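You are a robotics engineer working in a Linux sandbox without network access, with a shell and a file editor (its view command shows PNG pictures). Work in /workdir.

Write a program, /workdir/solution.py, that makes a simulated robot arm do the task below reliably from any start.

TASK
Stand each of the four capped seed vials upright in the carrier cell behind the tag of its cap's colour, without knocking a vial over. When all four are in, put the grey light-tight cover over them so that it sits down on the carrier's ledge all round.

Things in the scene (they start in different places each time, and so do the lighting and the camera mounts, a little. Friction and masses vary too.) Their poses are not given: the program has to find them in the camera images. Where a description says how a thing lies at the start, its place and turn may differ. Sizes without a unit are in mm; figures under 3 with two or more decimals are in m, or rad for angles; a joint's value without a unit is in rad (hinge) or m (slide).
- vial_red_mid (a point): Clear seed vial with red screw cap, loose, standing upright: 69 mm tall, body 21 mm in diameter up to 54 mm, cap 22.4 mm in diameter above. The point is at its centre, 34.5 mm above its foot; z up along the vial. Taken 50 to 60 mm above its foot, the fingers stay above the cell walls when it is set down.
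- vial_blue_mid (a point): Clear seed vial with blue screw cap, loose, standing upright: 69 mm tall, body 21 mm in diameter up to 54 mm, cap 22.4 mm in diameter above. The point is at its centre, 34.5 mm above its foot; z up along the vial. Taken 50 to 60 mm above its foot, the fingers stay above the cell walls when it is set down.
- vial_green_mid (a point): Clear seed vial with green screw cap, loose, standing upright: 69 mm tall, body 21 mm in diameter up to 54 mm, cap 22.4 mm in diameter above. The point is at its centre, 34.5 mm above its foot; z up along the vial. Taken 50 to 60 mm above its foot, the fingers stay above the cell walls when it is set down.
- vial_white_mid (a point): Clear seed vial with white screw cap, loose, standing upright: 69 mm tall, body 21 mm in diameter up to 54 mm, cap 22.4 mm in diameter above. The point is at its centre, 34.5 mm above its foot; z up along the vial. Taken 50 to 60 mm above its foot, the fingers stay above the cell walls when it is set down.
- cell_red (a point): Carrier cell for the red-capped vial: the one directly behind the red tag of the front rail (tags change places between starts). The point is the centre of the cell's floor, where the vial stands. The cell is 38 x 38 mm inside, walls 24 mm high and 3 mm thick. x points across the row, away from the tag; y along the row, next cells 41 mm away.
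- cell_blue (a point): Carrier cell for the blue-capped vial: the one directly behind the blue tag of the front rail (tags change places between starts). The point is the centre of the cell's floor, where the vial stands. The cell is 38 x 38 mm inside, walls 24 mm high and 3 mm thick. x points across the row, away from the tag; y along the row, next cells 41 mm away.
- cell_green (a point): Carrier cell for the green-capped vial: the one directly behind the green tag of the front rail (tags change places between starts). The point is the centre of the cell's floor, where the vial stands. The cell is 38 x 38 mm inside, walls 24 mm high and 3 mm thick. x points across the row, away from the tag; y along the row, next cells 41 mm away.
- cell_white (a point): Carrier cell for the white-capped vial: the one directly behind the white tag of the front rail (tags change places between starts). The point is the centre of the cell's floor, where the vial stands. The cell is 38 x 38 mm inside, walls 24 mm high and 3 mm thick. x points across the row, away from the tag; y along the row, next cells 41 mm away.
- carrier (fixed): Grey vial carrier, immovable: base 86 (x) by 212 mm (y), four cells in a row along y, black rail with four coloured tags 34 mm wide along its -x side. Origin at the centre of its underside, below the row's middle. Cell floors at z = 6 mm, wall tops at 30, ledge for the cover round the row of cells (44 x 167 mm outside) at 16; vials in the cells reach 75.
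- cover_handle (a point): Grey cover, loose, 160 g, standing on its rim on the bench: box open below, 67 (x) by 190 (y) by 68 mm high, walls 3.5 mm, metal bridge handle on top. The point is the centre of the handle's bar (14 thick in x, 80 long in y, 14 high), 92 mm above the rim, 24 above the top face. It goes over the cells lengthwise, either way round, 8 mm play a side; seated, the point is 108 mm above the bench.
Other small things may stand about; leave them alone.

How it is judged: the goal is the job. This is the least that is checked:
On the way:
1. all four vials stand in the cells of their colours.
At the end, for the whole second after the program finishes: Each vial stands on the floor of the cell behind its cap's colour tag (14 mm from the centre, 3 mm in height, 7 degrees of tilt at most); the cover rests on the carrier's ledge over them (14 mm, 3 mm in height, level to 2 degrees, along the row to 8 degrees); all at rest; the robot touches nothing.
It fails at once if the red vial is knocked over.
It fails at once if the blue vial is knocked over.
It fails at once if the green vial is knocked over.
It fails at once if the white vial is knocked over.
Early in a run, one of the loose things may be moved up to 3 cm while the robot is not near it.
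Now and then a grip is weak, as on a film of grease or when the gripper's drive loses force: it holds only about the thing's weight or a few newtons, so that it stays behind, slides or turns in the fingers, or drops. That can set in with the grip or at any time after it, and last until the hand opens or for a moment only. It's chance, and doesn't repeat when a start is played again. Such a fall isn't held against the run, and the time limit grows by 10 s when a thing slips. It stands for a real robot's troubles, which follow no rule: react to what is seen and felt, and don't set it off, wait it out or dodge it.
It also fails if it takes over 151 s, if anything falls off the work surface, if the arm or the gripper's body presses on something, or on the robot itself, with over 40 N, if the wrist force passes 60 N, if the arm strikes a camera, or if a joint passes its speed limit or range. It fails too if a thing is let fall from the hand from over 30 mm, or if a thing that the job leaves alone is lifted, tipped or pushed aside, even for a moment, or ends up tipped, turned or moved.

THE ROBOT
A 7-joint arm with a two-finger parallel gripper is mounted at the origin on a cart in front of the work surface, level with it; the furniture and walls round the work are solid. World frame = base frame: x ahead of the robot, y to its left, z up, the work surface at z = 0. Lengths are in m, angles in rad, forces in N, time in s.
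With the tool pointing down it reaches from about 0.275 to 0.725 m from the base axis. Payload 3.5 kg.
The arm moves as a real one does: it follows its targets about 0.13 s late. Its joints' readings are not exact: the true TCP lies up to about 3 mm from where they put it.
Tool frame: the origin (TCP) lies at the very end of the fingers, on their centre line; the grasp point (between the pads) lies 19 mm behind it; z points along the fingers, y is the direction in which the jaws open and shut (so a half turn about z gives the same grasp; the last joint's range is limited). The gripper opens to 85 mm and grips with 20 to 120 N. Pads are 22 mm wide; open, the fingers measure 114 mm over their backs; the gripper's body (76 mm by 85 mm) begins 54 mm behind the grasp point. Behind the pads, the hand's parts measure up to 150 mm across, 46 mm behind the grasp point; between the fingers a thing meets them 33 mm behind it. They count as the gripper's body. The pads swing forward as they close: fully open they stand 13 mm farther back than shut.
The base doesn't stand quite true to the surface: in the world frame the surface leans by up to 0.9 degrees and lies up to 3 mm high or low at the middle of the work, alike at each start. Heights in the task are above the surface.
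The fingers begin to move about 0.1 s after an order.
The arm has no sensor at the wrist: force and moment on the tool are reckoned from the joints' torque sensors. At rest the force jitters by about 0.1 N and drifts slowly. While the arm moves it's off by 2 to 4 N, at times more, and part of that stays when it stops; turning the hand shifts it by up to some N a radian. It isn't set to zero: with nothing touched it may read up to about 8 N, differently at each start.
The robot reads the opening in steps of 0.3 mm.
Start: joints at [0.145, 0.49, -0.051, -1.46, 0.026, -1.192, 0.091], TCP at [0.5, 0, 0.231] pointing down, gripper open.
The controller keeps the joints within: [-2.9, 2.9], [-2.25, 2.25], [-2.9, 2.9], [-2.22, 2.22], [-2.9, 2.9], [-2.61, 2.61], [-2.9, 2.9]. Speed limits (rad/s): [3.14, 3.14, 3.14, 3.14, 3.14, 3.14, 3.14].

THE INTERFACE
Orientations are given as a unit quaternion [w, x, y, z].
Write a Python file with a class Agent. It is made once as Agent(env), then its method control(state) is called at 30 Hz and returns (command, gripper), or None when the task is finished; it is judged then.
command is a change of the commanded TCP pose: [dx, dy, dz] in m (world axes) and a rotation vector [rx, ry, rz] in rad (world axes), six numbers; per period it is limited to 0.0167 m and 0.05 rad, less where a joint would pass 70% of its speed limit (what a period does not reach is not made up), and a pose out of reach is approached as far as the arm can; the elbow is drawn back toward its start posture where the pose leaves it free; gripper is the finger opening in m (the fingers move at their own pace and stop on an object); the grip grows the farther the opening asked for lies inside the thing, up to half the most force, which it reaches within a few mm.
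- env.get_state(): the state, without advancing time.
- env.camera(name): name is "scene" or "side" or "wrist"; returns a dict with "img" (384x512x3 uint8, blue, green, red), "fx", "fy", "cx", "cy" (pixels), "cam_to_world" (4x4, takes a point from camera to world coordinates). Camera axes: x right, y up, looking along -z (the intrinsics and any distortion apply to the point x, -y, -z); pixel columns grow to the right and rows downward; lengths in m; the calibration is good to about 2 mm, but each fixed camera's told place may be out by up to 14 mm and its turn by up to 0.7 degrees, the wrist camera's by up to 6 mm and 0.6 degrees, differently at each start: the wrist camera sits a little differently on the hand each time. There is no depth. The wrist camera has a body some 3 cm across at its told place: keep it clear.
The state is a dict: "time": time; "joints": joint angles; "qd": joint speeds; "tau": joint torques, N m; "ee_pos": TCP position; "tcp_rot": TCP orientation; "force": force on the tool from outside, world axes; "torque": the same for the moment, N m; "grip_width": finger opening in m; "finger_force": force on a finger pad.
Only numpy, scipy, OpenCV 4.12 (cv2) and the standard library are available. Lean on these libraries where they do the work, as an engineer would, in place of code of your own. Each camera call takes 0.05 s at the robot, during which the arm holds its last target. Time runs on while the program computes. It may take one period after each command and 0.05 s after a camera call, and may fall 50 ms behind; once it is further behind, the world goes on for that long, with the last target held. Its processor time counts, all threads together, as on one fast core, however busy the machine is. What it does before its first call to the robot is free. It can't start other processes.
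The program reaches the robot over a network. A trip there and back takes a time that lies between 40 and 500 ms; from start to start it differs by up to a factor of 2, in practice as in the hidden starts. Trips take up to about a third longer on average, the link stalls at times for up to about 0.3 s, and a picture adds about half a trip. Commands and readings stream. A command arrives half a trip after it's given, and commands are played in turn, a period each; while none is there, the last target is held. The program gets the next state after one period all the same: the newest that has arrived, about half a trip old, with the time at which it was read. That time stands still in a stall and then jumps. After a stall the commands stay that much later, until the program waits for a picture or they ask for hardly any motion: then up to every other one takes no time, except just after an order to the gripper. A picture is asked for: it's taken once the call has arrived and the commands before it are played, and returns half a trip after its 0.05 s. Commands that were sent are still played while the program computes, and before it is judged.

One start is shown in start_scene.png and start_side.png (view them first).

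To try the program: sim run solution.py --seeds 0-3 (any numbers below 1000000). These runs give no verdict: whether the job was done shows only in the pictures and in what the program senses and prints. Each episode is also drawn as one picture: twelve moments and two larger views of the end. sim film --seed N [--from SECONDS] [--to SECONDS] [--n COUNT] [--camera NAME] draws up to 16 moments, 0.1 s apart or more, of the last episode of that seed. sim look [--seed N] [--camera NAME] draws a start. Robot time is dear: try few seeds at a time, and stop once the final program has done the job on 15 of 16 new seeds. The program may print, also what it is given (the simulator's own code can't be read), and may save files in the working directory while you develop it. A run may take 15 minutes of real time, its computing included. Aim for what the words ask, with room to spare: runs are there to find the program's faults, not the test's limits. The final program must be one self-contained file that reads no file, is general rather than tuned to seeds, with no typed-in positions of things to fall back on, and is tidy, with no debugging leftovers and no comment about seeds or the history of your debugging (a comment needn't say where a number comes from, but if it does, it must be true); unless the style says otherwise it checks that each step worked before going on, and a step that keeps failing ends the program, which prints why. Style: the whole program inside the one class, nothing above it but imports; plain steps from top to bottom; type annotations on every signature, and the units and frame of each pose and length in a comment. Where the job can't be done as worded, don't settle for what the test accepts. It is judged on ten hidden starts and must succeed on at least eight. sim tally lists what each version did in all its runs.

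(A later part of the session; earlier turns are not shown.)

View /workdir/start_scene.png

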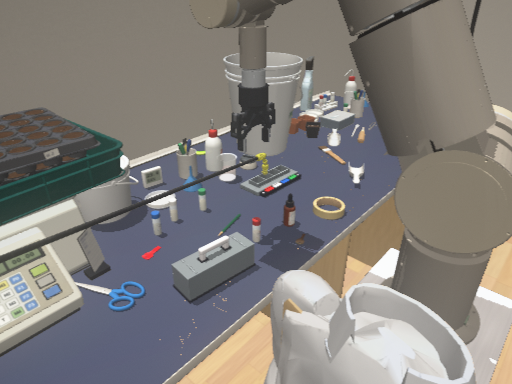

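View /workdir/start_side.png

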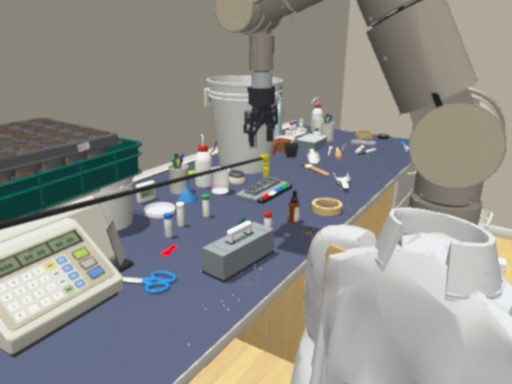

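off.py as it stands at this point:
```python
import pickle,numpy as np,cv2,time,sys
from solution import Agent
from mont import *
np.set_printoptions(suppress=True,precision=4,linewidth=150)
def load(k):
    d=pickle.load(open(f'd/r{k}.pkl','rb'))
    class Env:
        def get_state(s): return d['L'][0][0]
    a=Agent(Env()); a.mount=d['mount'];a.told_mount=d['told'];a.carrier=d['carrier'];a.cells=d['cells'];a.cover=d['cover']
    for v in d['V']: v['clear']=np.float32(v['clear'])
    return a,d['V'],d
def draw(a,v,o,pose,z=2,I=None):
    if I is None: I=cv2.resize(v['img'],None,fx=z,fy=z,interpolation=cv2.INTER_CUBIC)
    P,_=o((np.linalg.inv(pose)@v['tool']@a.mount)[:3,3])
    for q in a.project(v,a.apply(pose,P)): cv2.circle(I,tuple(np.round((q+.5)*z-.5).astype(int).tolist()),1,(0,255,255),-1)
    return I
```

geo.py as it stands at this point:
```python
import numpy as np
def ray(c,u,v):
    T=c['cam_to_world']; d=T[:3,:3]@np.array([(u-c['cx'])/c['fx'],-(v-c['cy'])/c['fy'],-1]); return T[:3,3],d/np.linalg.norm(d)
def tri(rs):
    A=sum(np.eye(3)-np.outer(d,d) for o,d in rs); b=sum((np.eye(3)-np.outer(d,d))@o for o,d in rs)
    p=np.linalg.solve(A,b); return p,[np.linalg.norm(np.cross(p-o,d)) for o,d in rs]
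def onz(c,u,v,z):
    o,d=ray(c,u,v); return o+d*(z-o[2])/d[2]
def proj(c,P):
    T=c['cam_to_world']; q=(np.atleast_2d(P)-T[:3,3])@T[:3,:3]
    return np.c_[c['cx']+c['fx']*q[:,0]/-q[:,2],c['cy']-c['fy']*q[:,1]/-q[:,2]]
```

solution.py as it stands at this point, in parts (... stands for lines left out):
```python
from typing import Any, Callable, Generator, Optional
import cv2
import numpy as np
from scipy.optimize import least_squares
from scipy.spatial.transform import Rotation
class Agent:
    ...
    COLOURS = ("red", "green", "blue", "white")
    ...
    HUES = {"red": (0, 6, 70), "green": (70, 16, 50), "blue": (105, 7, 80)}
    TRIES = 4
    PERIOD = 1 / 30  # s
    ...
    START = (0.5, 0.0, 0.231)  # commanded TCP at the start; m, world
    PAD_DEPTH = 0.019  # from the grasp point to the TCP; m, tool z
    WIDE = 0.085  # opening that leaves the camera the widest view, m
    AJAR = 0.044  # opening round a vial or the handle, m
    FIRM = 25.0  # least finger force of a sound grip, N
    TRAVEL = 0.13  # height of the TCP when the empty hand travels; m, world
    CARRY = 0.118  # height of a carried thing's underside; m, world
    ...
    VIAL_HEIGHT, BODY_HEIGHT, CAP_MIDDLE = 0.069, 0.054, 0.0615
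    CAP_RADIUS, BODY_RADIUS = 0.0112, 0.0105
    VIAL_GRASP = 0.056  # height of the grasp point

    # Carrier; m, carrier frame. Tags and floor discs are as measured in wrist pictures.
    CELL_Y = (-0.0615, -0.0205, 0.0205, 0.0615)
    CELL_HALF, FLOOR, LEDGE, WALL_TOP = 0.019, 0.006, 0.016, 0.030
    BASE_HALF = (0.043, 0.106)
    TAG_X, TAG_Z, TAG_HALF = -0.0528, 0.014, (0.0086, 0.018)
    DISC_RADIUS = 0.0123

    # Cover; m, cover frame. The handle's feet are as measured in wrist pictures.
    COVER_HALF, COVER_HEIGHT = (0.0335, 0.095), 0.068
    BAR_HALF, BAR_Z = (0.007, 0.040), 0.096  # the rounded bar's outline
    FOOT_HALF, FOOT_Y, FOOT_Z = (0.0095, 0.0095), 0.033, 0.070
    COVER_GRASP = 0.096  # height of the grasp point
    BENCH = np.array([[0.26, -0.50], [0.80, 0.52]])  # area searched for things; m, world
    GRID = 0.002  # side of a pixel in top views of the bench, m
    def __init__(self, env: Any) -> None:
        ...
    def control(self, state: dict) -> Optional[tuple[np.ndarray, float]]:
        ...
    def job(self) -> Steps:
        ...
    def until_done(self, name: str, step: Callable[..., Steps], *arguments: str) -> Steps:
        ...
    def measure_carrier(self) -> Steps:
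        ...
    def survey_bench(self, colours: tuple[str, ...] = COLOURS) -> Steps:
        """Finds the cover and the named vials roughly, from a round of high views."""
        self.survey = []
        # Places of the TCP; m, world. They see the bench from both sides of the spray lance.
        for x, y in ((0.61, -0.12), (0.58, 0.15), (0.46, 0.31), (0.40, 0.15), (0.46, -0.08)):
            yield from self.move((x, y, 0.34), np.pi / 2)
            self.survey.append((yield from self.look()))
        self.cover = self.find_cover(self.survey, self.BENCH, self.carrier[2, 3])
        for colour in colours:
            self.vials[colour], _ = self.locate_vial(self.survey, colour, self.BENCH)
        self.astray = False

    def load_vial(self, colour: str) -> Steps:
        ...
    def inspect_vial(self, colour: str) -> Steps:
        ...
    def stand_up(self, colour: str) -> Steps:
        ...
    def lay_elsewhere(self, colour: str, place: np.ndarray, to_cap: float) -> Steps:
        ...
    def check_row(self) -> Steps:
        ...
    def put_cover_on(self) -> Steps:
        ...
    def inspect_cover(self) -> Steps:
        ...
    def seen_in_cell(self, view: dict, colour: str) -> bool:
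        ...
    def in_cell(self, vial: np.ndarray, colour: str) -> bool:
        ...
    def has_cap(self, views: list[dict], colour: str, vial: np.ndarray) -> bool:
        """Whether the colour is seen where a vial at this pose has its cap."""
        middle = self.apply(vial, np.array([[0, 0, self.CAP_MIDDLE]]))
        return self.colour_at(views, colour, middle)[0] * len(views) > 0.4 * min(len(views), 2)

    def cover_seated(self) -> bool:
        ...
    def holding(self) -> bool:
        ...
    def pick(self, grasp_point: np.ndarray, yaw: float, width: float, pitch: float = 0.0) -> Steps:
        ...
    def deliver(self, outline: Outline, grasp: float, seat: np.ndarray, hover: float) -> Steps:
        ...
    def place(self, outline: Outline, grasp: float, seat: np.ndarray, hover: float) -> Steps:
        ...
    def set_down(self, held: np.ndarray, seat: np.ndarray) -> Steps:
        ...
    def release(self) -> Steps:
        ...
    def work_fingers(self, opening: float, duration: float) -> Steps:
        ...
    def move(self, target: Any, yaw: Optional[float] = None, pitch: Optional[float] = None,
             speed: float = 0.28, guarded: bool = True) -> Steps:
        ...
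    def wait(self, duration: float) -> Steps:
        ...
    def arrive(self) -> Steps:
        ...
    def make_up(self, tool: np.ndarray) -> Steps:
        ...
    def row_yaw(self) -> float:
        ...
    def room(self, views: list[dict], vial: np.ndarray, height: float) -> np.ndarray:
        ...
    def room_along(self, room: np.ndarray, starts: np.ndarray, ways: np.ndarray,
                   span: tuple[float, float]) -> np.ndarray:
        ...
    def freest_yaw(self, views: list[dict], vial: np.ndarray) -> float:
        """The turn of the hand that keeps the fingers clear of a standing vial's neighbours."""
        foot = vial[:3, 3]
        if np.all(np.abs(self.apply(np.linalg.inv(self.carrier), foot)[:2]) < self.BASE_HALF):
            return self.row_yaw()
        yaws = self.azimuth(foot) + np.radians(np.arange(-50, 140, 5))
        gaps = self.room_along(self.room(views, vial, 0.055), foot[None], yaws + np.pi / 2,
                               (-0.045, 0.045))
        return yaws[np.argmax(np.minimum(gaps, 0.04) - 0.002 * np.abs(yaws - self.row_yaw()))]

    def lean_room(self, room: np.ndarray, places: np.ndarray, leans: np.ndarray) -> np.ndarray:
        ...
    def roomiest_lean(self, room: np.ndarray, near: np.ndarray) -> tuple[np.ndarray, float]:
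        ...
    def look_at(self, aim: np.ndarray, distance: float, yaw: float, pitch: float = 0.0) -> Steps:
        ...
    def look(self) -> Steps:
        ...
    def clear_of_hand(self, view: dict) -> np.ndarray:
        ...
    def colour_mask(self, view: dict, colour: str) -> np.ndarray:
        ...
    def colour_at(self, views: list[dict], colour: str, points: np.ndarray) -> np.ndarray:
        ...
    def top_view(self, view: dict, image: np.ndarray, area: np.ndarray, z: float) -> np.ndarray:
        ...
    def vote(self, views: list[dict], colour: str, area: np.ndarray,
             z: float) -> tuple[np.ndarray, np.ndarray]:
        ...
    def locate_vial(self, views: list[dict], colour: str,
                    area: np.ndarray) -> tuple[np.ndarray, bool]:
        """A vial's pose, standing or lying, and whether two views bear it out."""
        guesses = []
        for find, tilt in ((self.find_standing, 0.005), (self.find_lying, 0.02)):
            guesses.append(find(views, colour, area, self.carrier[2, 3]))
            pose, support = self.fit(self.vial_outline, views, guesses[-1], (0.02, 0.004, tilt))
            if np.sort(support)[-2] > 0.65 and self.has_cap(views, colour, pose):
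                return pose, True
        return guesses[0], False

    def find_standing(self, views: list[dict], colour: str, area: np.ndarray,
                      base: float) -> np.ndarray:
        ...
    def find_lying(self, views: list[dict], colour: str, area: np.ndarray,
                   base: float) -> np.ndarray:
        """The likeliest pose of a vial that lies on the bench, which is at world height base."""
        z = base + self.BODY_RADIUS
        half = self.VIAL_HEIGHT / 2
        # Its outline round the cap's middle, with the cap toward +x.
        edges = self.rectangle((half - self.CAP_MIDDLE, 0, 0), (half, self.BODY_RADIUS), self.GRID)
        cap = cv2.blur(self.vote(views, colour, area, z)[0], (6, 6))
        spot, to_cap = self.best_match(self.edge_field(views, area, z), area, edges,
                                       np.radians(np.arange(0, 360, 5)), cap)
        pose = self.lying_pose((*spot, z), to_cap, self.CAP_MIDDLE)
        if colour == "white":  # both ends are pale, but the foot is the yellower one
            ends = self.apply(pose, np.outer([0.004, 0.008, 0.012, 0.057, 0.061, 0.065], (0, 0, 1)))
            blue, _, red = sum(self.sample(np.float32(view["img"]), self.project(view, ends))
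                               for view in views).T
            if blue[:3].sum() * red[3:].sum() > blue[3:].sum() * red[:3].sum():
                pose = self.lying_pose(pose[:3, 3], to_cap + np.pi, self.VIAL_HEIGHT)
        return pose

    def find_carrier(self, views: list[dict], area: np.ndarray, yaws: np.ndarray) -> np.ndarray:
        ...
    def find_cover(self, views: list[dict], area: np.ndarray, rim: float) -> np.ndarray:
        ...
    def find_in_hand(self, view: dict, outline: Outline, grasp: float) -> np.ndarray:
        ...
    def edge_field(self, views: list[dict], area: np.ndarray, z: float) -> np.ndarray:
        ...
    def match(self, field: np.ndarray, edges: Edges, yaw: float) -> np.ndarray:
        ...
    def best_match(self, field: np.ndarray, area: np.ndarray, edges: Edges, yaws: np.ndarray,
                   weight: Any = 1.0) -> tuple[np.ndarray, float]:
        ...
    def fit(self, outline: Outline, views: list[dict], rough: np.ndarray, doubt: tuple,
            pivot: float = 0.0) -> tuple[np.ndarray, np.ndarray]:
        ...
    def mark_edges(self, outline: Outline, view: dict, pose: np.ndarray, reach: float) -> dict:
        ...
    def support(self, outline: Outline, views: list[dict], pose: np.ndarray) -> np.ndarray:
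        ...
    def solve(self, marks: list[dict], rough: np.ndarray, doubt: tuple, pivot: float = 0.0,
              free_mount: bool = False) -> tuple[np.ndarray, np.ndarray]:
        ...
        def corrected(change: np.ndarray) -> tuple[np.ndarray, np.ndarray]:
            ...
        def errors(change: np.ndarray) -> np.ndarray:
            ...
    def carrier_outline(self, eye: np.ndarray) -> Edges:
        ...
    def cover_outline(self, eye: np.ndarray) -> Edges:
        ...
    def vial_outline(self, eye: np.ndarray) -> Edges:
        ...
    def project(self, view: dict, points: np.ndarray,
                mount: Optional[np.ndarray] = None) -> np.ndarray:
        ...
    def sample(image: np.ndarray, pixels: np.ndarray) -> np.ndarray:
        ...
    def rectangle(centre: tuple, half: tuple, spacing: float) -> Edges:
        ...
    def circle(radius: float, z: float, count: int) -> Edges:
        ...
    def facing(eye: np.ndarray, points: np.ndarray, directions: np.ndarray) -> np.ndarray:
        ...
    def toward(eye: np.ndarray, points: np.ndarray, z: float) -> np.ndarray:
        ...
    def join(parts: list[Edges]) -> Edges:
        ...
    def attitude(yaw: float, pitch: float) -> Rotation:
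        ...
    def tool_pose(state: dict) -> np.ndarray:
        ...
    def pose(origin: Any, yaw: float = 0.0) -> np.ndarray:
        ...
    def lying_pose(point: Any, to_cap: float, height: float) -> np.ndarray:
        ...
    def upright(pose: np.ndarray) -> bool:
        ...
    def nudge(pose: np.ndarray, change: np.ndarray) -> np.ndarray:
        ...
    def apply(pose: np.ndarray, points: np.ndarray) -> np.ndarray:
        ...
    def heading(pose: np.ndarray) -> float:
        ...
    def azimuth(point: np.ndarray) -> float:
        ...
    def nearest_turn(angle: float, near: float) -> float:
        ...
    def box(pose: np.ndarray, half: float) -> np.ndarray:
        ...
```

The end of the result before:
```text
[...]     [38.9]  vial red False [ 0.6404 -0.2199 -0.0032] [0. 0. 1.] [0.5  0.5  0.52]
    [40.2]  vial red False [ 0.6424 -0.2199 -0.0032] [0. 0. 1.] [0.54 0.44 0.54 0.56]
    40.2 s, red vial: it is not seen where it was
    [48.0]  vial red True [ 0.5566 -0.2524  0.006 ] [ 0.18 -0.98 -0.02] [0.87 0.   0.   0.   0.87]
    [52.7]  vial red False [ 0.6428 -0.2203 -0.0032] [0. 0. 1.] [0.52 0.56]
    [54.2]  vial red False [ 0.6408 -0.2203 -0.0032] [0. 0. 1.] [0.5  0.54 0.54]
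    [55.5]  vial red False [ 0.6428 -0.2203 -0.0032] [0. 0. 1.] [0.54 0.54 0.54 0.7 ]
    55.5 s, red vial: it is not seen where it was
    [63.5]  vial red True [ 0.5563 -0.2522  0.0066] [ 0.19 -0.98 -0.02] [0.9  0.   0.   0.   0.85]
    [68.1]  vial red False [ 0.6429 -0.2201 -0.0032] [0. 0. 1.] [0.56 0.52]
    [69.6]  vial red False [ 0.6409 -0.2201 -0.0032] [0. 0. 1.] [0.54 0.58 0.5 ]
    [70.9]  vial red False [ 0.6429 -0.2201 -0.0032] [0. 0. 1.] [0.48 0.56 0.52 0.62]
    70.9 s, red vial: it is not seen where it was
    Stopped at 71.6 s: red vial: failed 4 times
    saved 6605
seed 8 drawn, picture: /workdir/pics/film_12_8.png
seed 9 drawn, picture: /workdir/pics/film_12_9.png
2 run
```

```bash
cd /workdir; python3 - <<'E'
from off import *
im=[]
for k,ts in ((3373,(27.5,37,38.3)),(6605,(26.5,36,37.4))):
    a,V,d=load(k)
    for t in ts:
        v=min(V,key=lambda v:abs(v['t']-t)); print(v['t']); im.append(cv2.resize(v['img'],None,fx=1.3,fy=1.3,interpolation=cv2.INTER_CUBIC))
mont(im,3)
E
```

View /workdir/m.png

```text
28.175
37.225
38.3333
27.15
36.2917
37.3917
```

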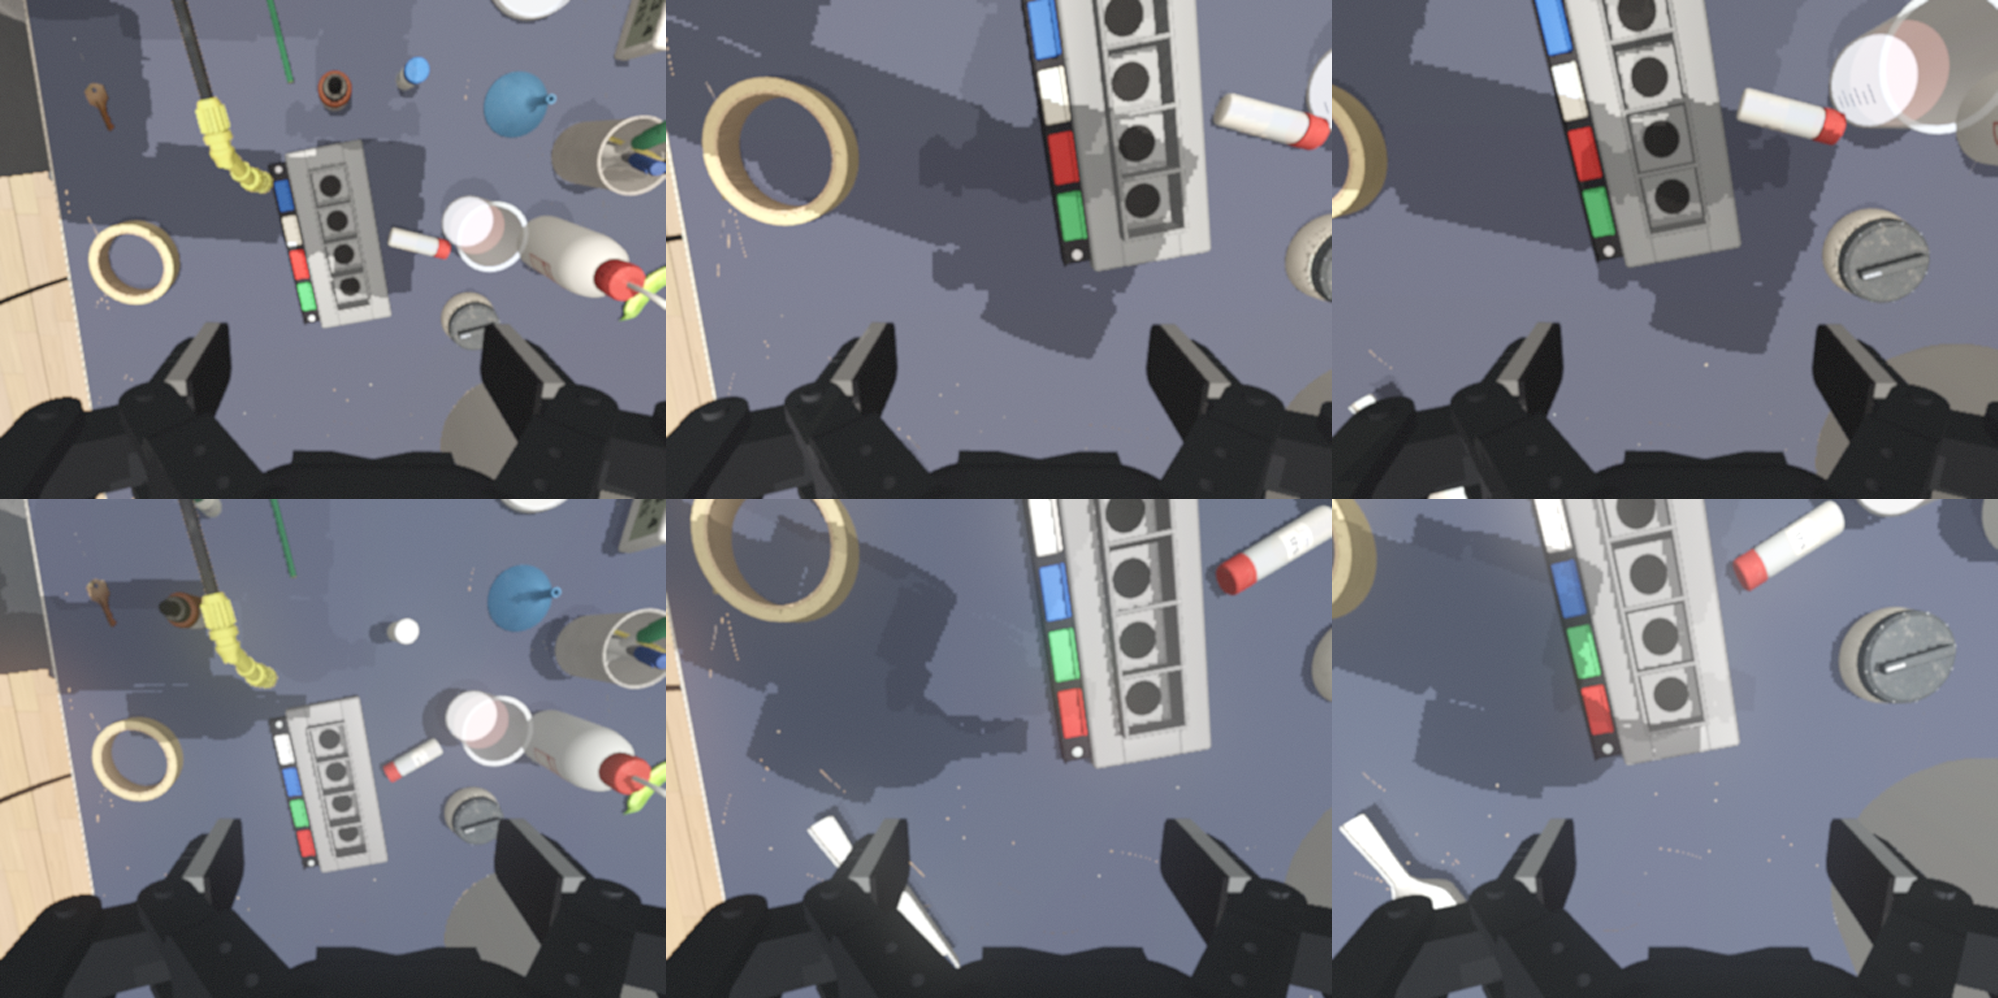

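```bash
cd /workdir; python3 - <<'E'
s=open('solution.py').read()
def rep(a,b):
    global s
    assert s.count(a)==1,a
    s=s.replace(a,b)
rep("""        cap = cv2.blur(self.vote(views, colour, area, z)[0], (6, 6))
""","""        cap, count = self.vote(views, colour, area, z)
        corners = self.apply(self.carrier, self.CARRIER_CORNERS)[:, :2]
        cv2.fillPoly(cap, [np.int32((corners - area[0]) / self.GRID)], 0)  # its tags look alike
        cap = cv2.blur(cap * (count > 0.9), (6, 6))
""")
rep("    BASE_HALF = (0.043, 0.106)\n","""    # Corners of the base together with the rail.
    CARRIER_CORNERS = np.array([[-0.066, -0.106, 0], [0.043, -0.106, 0],
                                [0.043, 0.106, 0], [-0.066, 0.106, 0]])
""")
rep("""        if np.all(np.abs(self.apply(np.linalg.inv(self.carrier), foot)[:2]) < self.BASE_HALF):
""","""        x, y, _ = self.apply(np.linalg.inv(self.carrier), foot)  # m, carrier frame
        if abs(x) < self.CELL_HALF and abs(y) < self.CELL_Y[-1] + self.CELL_HALF:
""")
rep("""        return self.colour_at(views, colour, middle)[0] * len(views) > 0.4 * min(len(views), 2)""",
"""        sightings = np.sort([self.colour_at([view], colour, middle)[0] for view in views])
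        return sightings[-2:].min() > 0.35""")
rep('"""Whether the colour is seen where a vial at this pose has its cap."""','"""Whether the one view, or any two, show the colour where the vial has its cap."""')
rep("""        guesses = []
        for find, tilt in ((self.find_standing, 0.005), (self.find_lying, 0.02)):
            guesses.append(find(views, colour, area, self.carrier[2, 3]))
            pose, support = self.fit(self.vial_outline, views, guesses[-1], (0.02, 0.004, tilt))
            if np.sort(support)[-2] > 0.65 and self.has_cap(views, colour, pose):
                return pose, True
        return guesses[0], False
""","""        guesses, scores = [], []
        for find, tilt in ((self.find_standing, 0.005), (self.find_lying, 0.02)):
            rough = find(views, colour, area, self.carrier[2, 3])
            pose, support = self.fit(self.vial_outline, views, rough, (0.02, 0.004, tilt))
            if np.sort(support)[-2] > 0.65 and self.has_cap(views, colour, pose):
                return pose, True
            guesses.append(pose)
            scores.append(max(share * self.has_cap([view], colour, pose)
                              for share, view in zip(support, views)))
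        return guesses[np.argmax(scores)], False
""")
rep("""        for x, y in ((0.61, -0.12), (0.58, 0.15), (0.46, 0.31), (0.40, 0.15), (0.46, -0.08)):
""","""        stops = [(0.61, -0.12), (0.58, 0.15), (0.46, 0.31), (0.40, 0.15), (0.46, -0.08)]
        if self.astray:  # what was dropped may have gone past the carrier
            stops += [(0.46, -0.3), (0.56, -0.28)]
        for x, y in stops:
""")
open('solution.py','w').write(s)
E
python3 - <<'E'
from off import *
for k,t0 in ((3373,27),(6605,26)):
    a,V,d=load(k);a.vials=d['vials'];S=[v for v in V if v['t']>t0][:5];t=time.time()
    p,ok=a.locate_vial(S,'red',a.BENCH);print(ok,p[:3,3],p[:3,2],time.time()-t)
    room=a.room(S,p,.02);print(a.roomiest_lean(room,p[:3,3]),time.time()-t)
    cv2.imwrite(f'room{k}.png',cv2.resize(np.uint8(np.clip(room*3000,0,255)),None,fx=2,fy=2))
mont([cv2.imread(f'room{k}.png') for k in (3373,6605)],2)
E
mk(){ cat solution.py tail.py > dbg.py; sed "s/NTH/$1/;s/DELAY/$2/" drop.py | cat dbg.py - > dtest.py; }; mk 1 1.6; sim run dtest.py --seeds 9
```

View /workdir/m.png

```text
True [ 0.6701 -0.1667  0.0068] [ 0.9735 -0.2283 -0.0093] 1.0914311408996582
(array([ 0.46  , -0.08  , -0.0037]), np.float64(1.5707963267948966)) 1.115384817123413
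True [ 0.7227 -0.1814  0.0056] [-0.8589 -0.5122  0.0074] 1.0988335609436035
(array([ 0.58  , -0.04  , -0.0049]), np.float64(1.5707963267948966)) 1.1244869232177734
seed 9: stopped at 102.22 s: the arm or the gripper's body pressed on something with over 40 N (gripper body on crate_c2) (102.22 s, 4.47 s of it while the program computed)
  peaks (forces smoothed over 0.04 s; joint_speed as a share of its limit): {'wrist_N': 41.96, 'joint_speed': 0.56}
  printed:
    [8.0] carrier [ 0.6058 -0.235  -0.0031] 0.189 mount [ 0.0006 -0.0033  0.0035] lag 0.23
    [19.5]  vial red True [ 0.6912  0.0501 -0.0062] [-0.  0.  1.] [1.   0.92]
    [24.5]  WEAK [ 0.6587 -0.102   0.156 ] 0.0
    24.8 s, red vial: it slipped out of the fingers
    [35.3]  vial red True [ 0.7199 -0.1717  0.0102] [-0.88 -0.47  0.01] [1.   0.35 0.   0.   0.88 0.94 0.75]
    [39.8]  vial red True [ 0.7194 -0.1721  0.0059] [-0.87 -0.5   0.01] [1. 1.]
    [48.8]  down held [0.    0.    0.005] [0. 0.] [1. 1.] touch -0.0001 60
    [54.9]  vial red True [ 0.5814 -0.0738  0.0054] [-0.  1.  0.] [1. 1.]
    [71.4]  down held [0.0343 0.0001 0.0365] [-0.7 -0. ] [1. 1.] touch 0.0034 60
    [76.0]  vial red True [ 0.5814 -0.037  -0.0044] [0. 0. 1.] [0.87 0.94]
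    [83.3]  down held [-0.002  -0.001   0.0401] [ 0. -0.] [0.97] touch -0.002 59
    [88.3]  vial green True [ 0.4707  0.0696 -0.0044] [-0.  0.  1.] [0.88 0.88]
    [96.1]  down held [-0.0025 -0.0006  0.0407] [ 0. -0.] [0.86] touch -0.0027 59
    [98.1]  cell green True [0.69]
    [101.5]  vial blue True [ 0.6626  0.2572 -0.0078] [-0.  0.  1.] [0.98 0.92]
    102.2 s, blue vial: the hand met something
seed 9 drawn, picture: /workdir/pics/film_13_9.png
1 run
```

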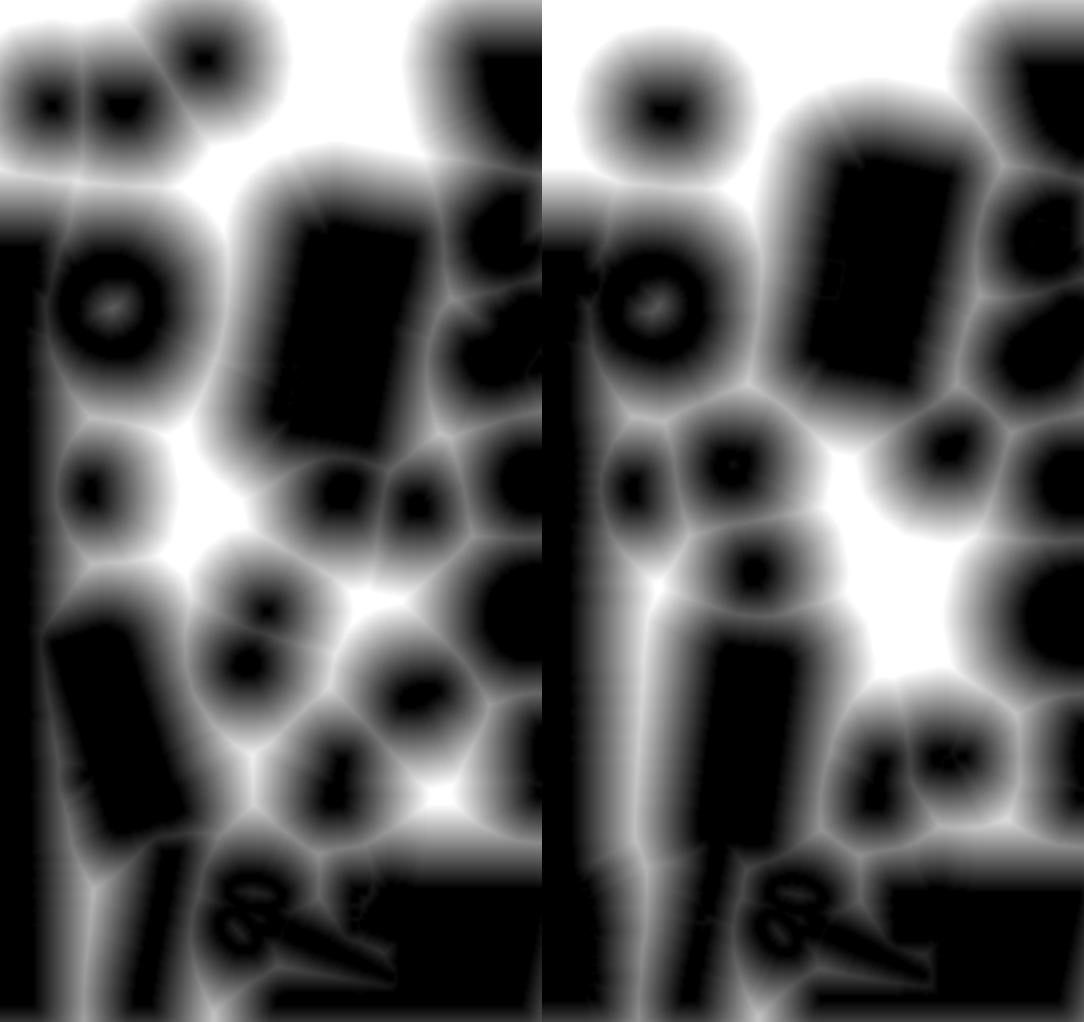

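```bash
cd /workdir; sim film --seed 9 --from 100.6 --to 102.3 --n 6 --camera side; python3 - <<'E'
from off import *
im=[]
a,V,d=load(2073)
for i in (5,6,9,10,4,13):
    im.append(cv2.resize(V[i]['img'],None,fx=1.3,fy=1.3,interpolation=cv2.INTER_CUBIC));print(V[i]['tool'][:3,3])
mont(im,3)
E
ls -t pics | head -1
```

View /workdir/m.png

View /workdir/pics/film_13_9.png

```text
picture: /workdir/pics/part_0_9.png
[0.5802 0.1487 0.3404]
[0.4601 0.3091 0.3407]
[0.5912 0.1872 0.1621]
[0.6816 0.1851 0.1626]
[ 0.6095 -0.1201  0.3406]
[0.5921 0.0786 0.1646]
part_0_9.png
```

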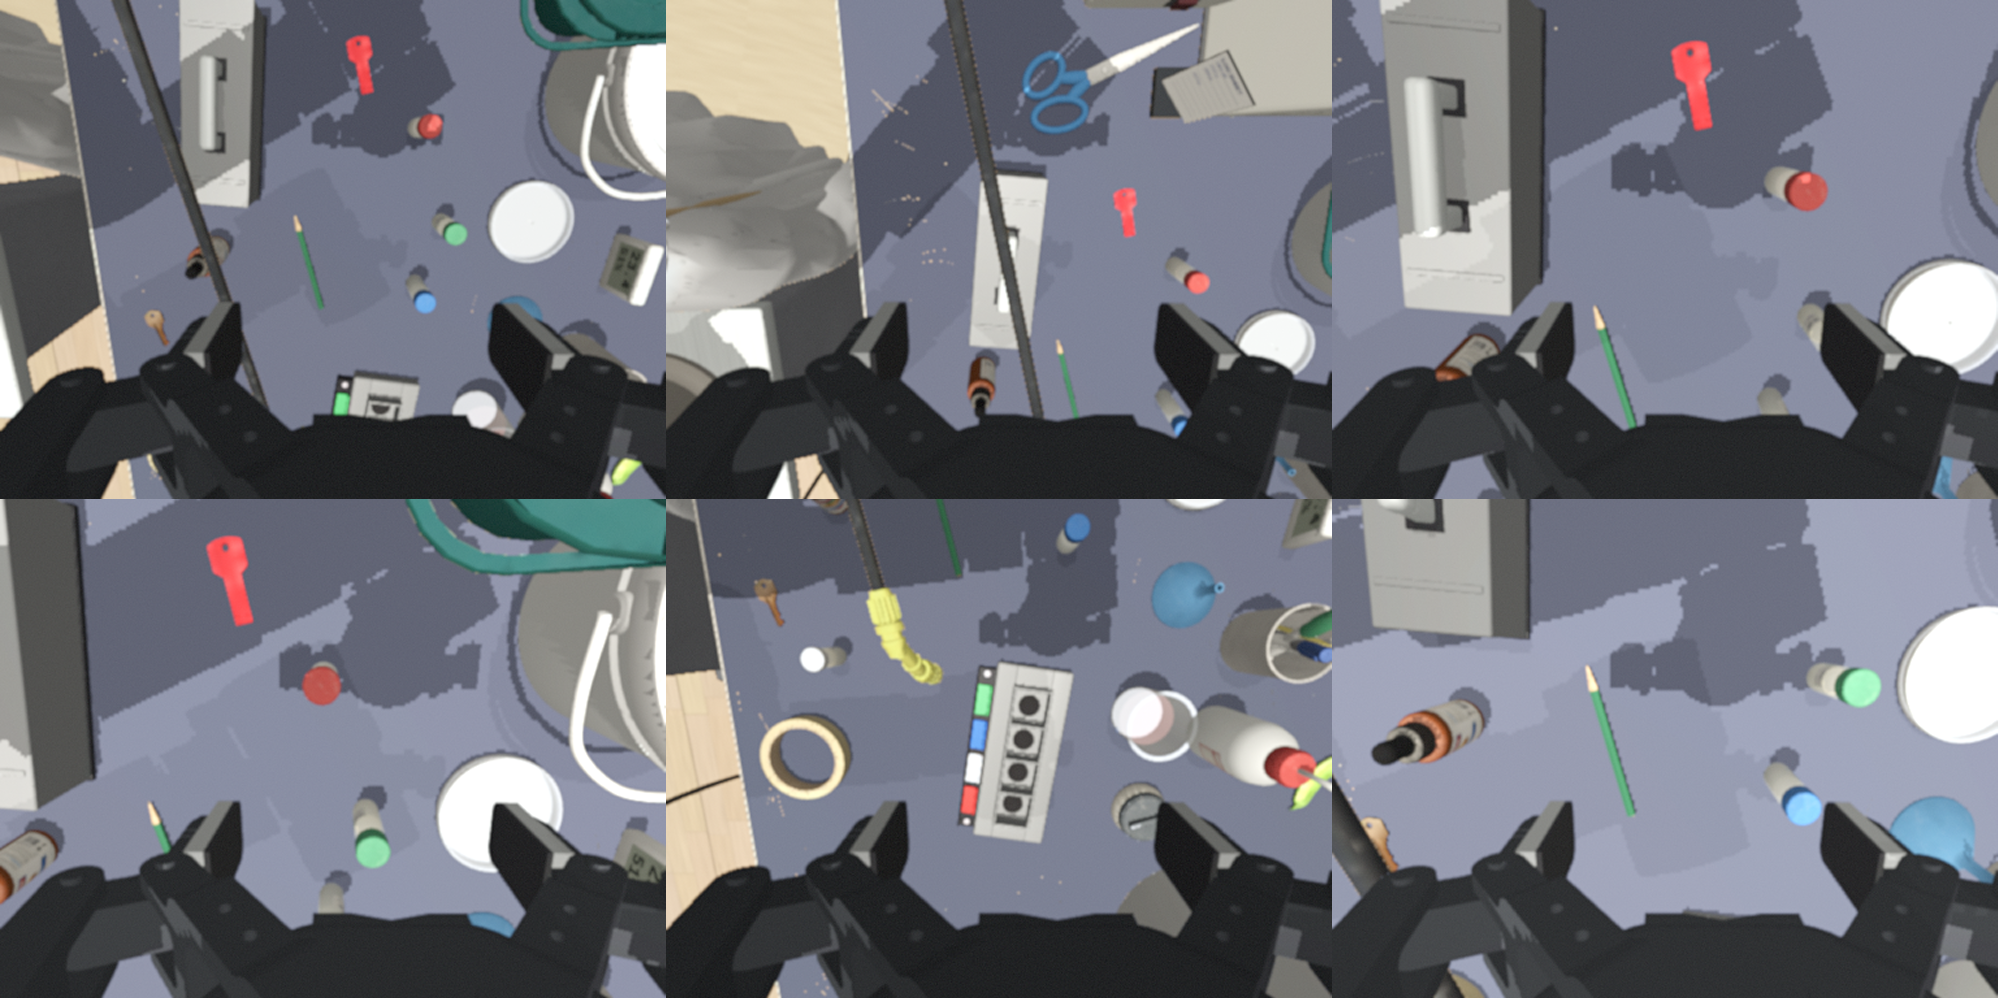

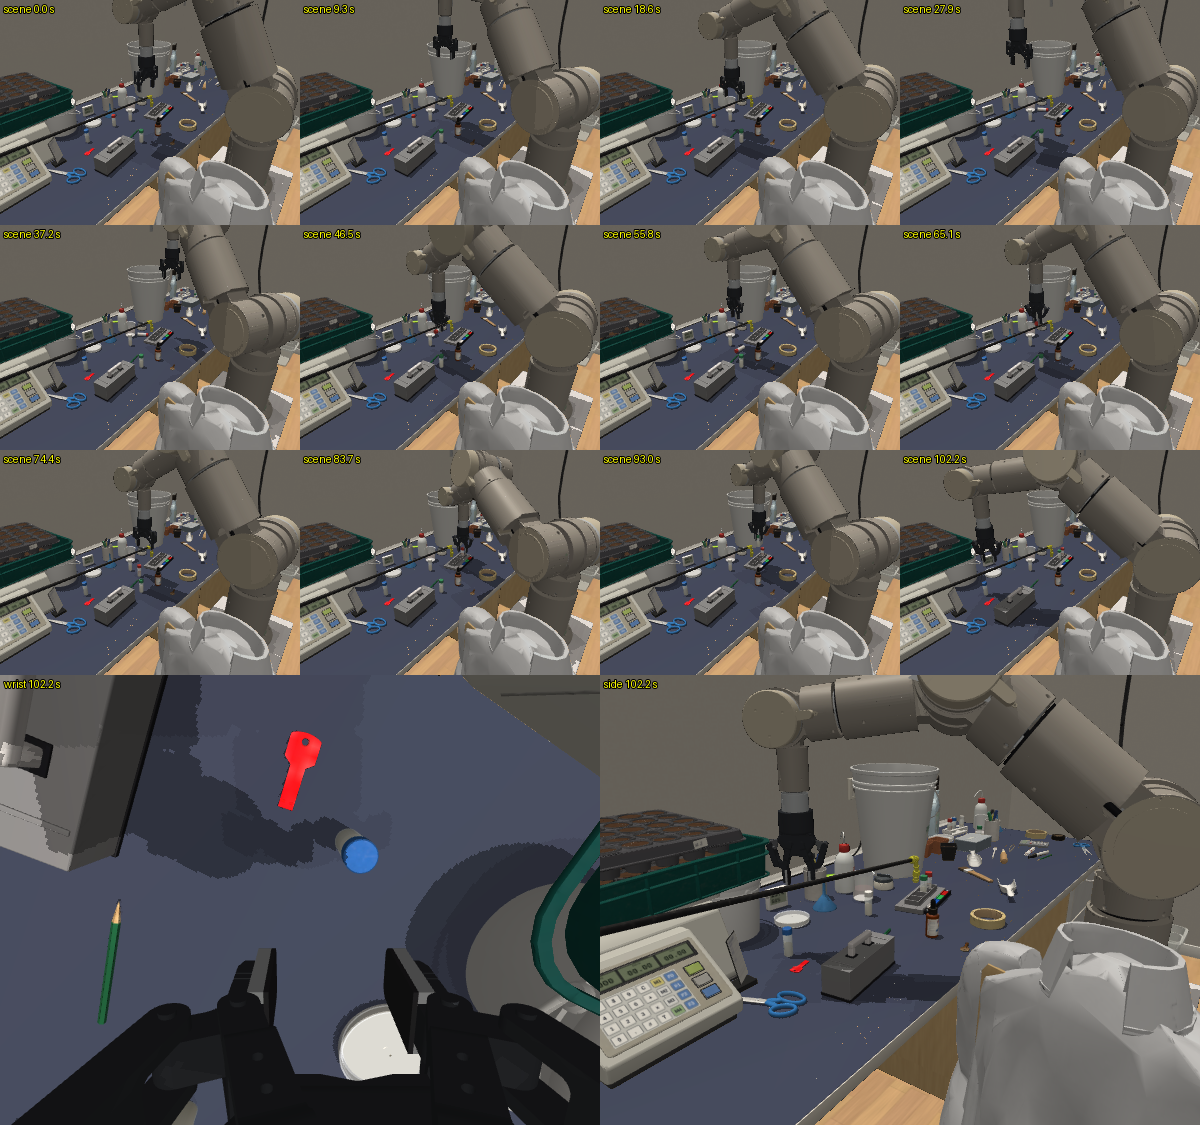

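```bash
cd /workdir; python3 - <<'E'
from off import *
from geo import *
a,V,d=load(2073)
cam=lambda v: dict(v,cam_to_world=v['tool']@a.mount)
f=1.3
print('corner',tri([ray(cam(V[5]),532/f,38/f),ray(cam(V[10]),437/f,(553-499)/f)]))
print('corner2',tri([ray(cam(V[5]),555/f,48/f),ray(cam(V[10]),495/f,(571-499)/f)]))
c0=pickle.load(open('d/cap0.pkl','rb'))
for nm,s1,s2 in (('crate far corner',(118,148),(136,144)),('tray',(62,113),(85,126)),('wash top',(207,131),(201,150)),('wash spout',(205,120),(200,139))):
    print(nm,tri([ray(c0['scene'],*s1),ray(c0['side'],*s2)]))
# green crate hull by height
A=np.array([[.5,.1],[.95,.6]]);im=[]
views=[]
for k in (2073,2171,5674,1421,9558,30689):
    b,W,_=load(k)
    for v in W:
        v['tool']=v['tool']@b.mount@np.linalg.inv(a.mount)
        h=cv2.cvtColor(v['img'],cv2.COLOR_BGR2HSV);v['cr']=np.float32((abs(h[...,0].astype(int)-86)<9)&(h[...,1]>70));
        if v['tool'][2,3]>.15 and v['tool'][1,3]>0: views.append(v)
for z in (.14,.17,.19,.21,.23,.25):
    s,c=a.vote(views,'cr',A,z);I=cv2.resize(np.uint8(np.dstack([np.clip(c*20,0,90),s*255,(s>.8)*255])),None,fx=2,fy=2,interpolation=0)
    I[::50]=128;I[:,::50]=128;im.append(I)
mont(im,3)
E
```

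View /workdir/m.png

View /workdir/pics/part_0_9.png

```text
corner (array([0.6972, 0.2687, 0.1889]), [np.float64(0.0007380354016061396), np.float64(0.0007380354016061961)])
corner2 (array([0.7123, 0.2635, 0.1894]), [np.float64(8.563797068797051e-05), np.float64(8.563797068791418e-05)])
crate far corner (array([0.7414, 0.2253, 0.2353]), [np.float64(0.0021662694015490707), np.float64(0.002166269401548868)])
tray (array([0.8972, 0.2709, 0.2932]), [np.float64(0.017477985002753167), np.float64(0.017477985002753004)])
wash top (array([ 0.9395, -0.274 ,  0.0866]), [np.float64(0.001878431942247627), np.float64(0.0018784319422473852)])
wash spout (array([ 0.9367, -0.2667,  0.1334]), [np.float64(0.0032429228131139543), np.float64(0.0032429228131141434)])
```

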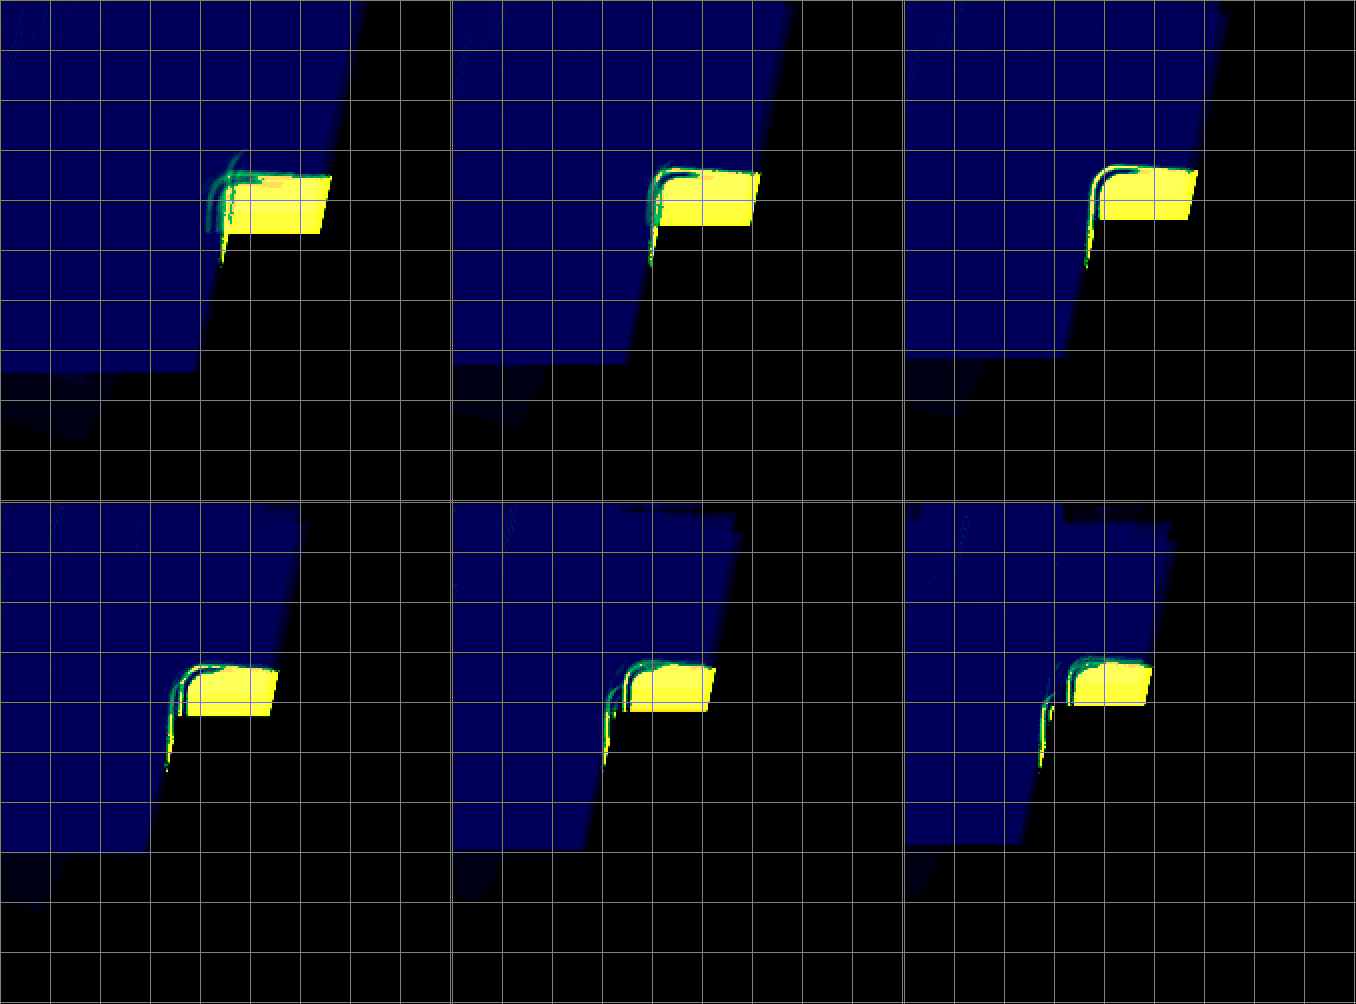

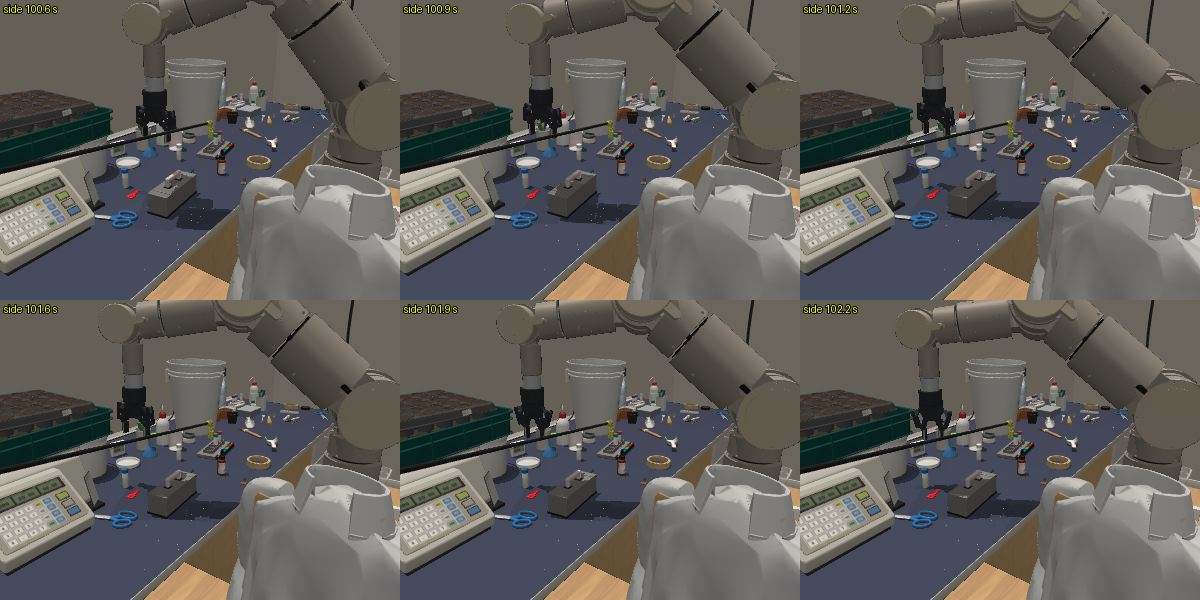

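```bash
cd /workdir; python3 - <<'E'
from off import *
a,V,d=load(2073)
A=np.array([[.05,-.65],[.95,.65]]);im=[]
views=[]
for k in (2073,2171,5674,1421,9558,30689,3373,6605):
    b,W,_=load(k)
    for v in W:
        v['tool']=v['tool']@b.mount@np.linalg.inv(a.mount)
        if v['tool'][2,3]>.15 and not v['held']: views.append(v)
for z in (.07,.12,.18,.25):
    s,c=a.vote([v for v in views if v['tool'][2,3]>z-.08],'not bench',A,z);I=np.uint8(np.dstack([np.clip(c*20,0,90),(s>.97)*np.clip(c*25,0,255),(s>.97)*255]))
    I[25::50]=128;I[:,25::50]=128;cv2.putText(I,f'z={z} grid .1 from x=.1,y=-.6',(5,15),0,.5,(255,255,255));im.append(I)
mont(im,4)
from geo import *
c0=pickle.load(open('d/cap0.pkl','rb'));p,l=pickle.load(open('d/s0.pkl','rb'))
print('bucket base front', onz(c0['scene'],257,154,0),onz(c0['scene'],233,147,0),onz(c0['scene'],281,147,0))
o=onz(c0['scene'],257,145,0);print(o,[(z,proj(c0['scene'],o+[0,0,z]).round()) for z in (.25,.3,.35)])
E
```

View /workdir/m.png

```text
bucket base front [ 0.7681 -0.375   0.    ] [ 0.8934 -0.3688  0.    ] [ 0.7352 -0.4918  0.    ]
[ 0.8279 -0.4471  0.    ] [(0.25, array([[256.,  85.]])), (0.3, array([[256.,  72.]])), (0.35, array([[256.,  59.]]))]
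```

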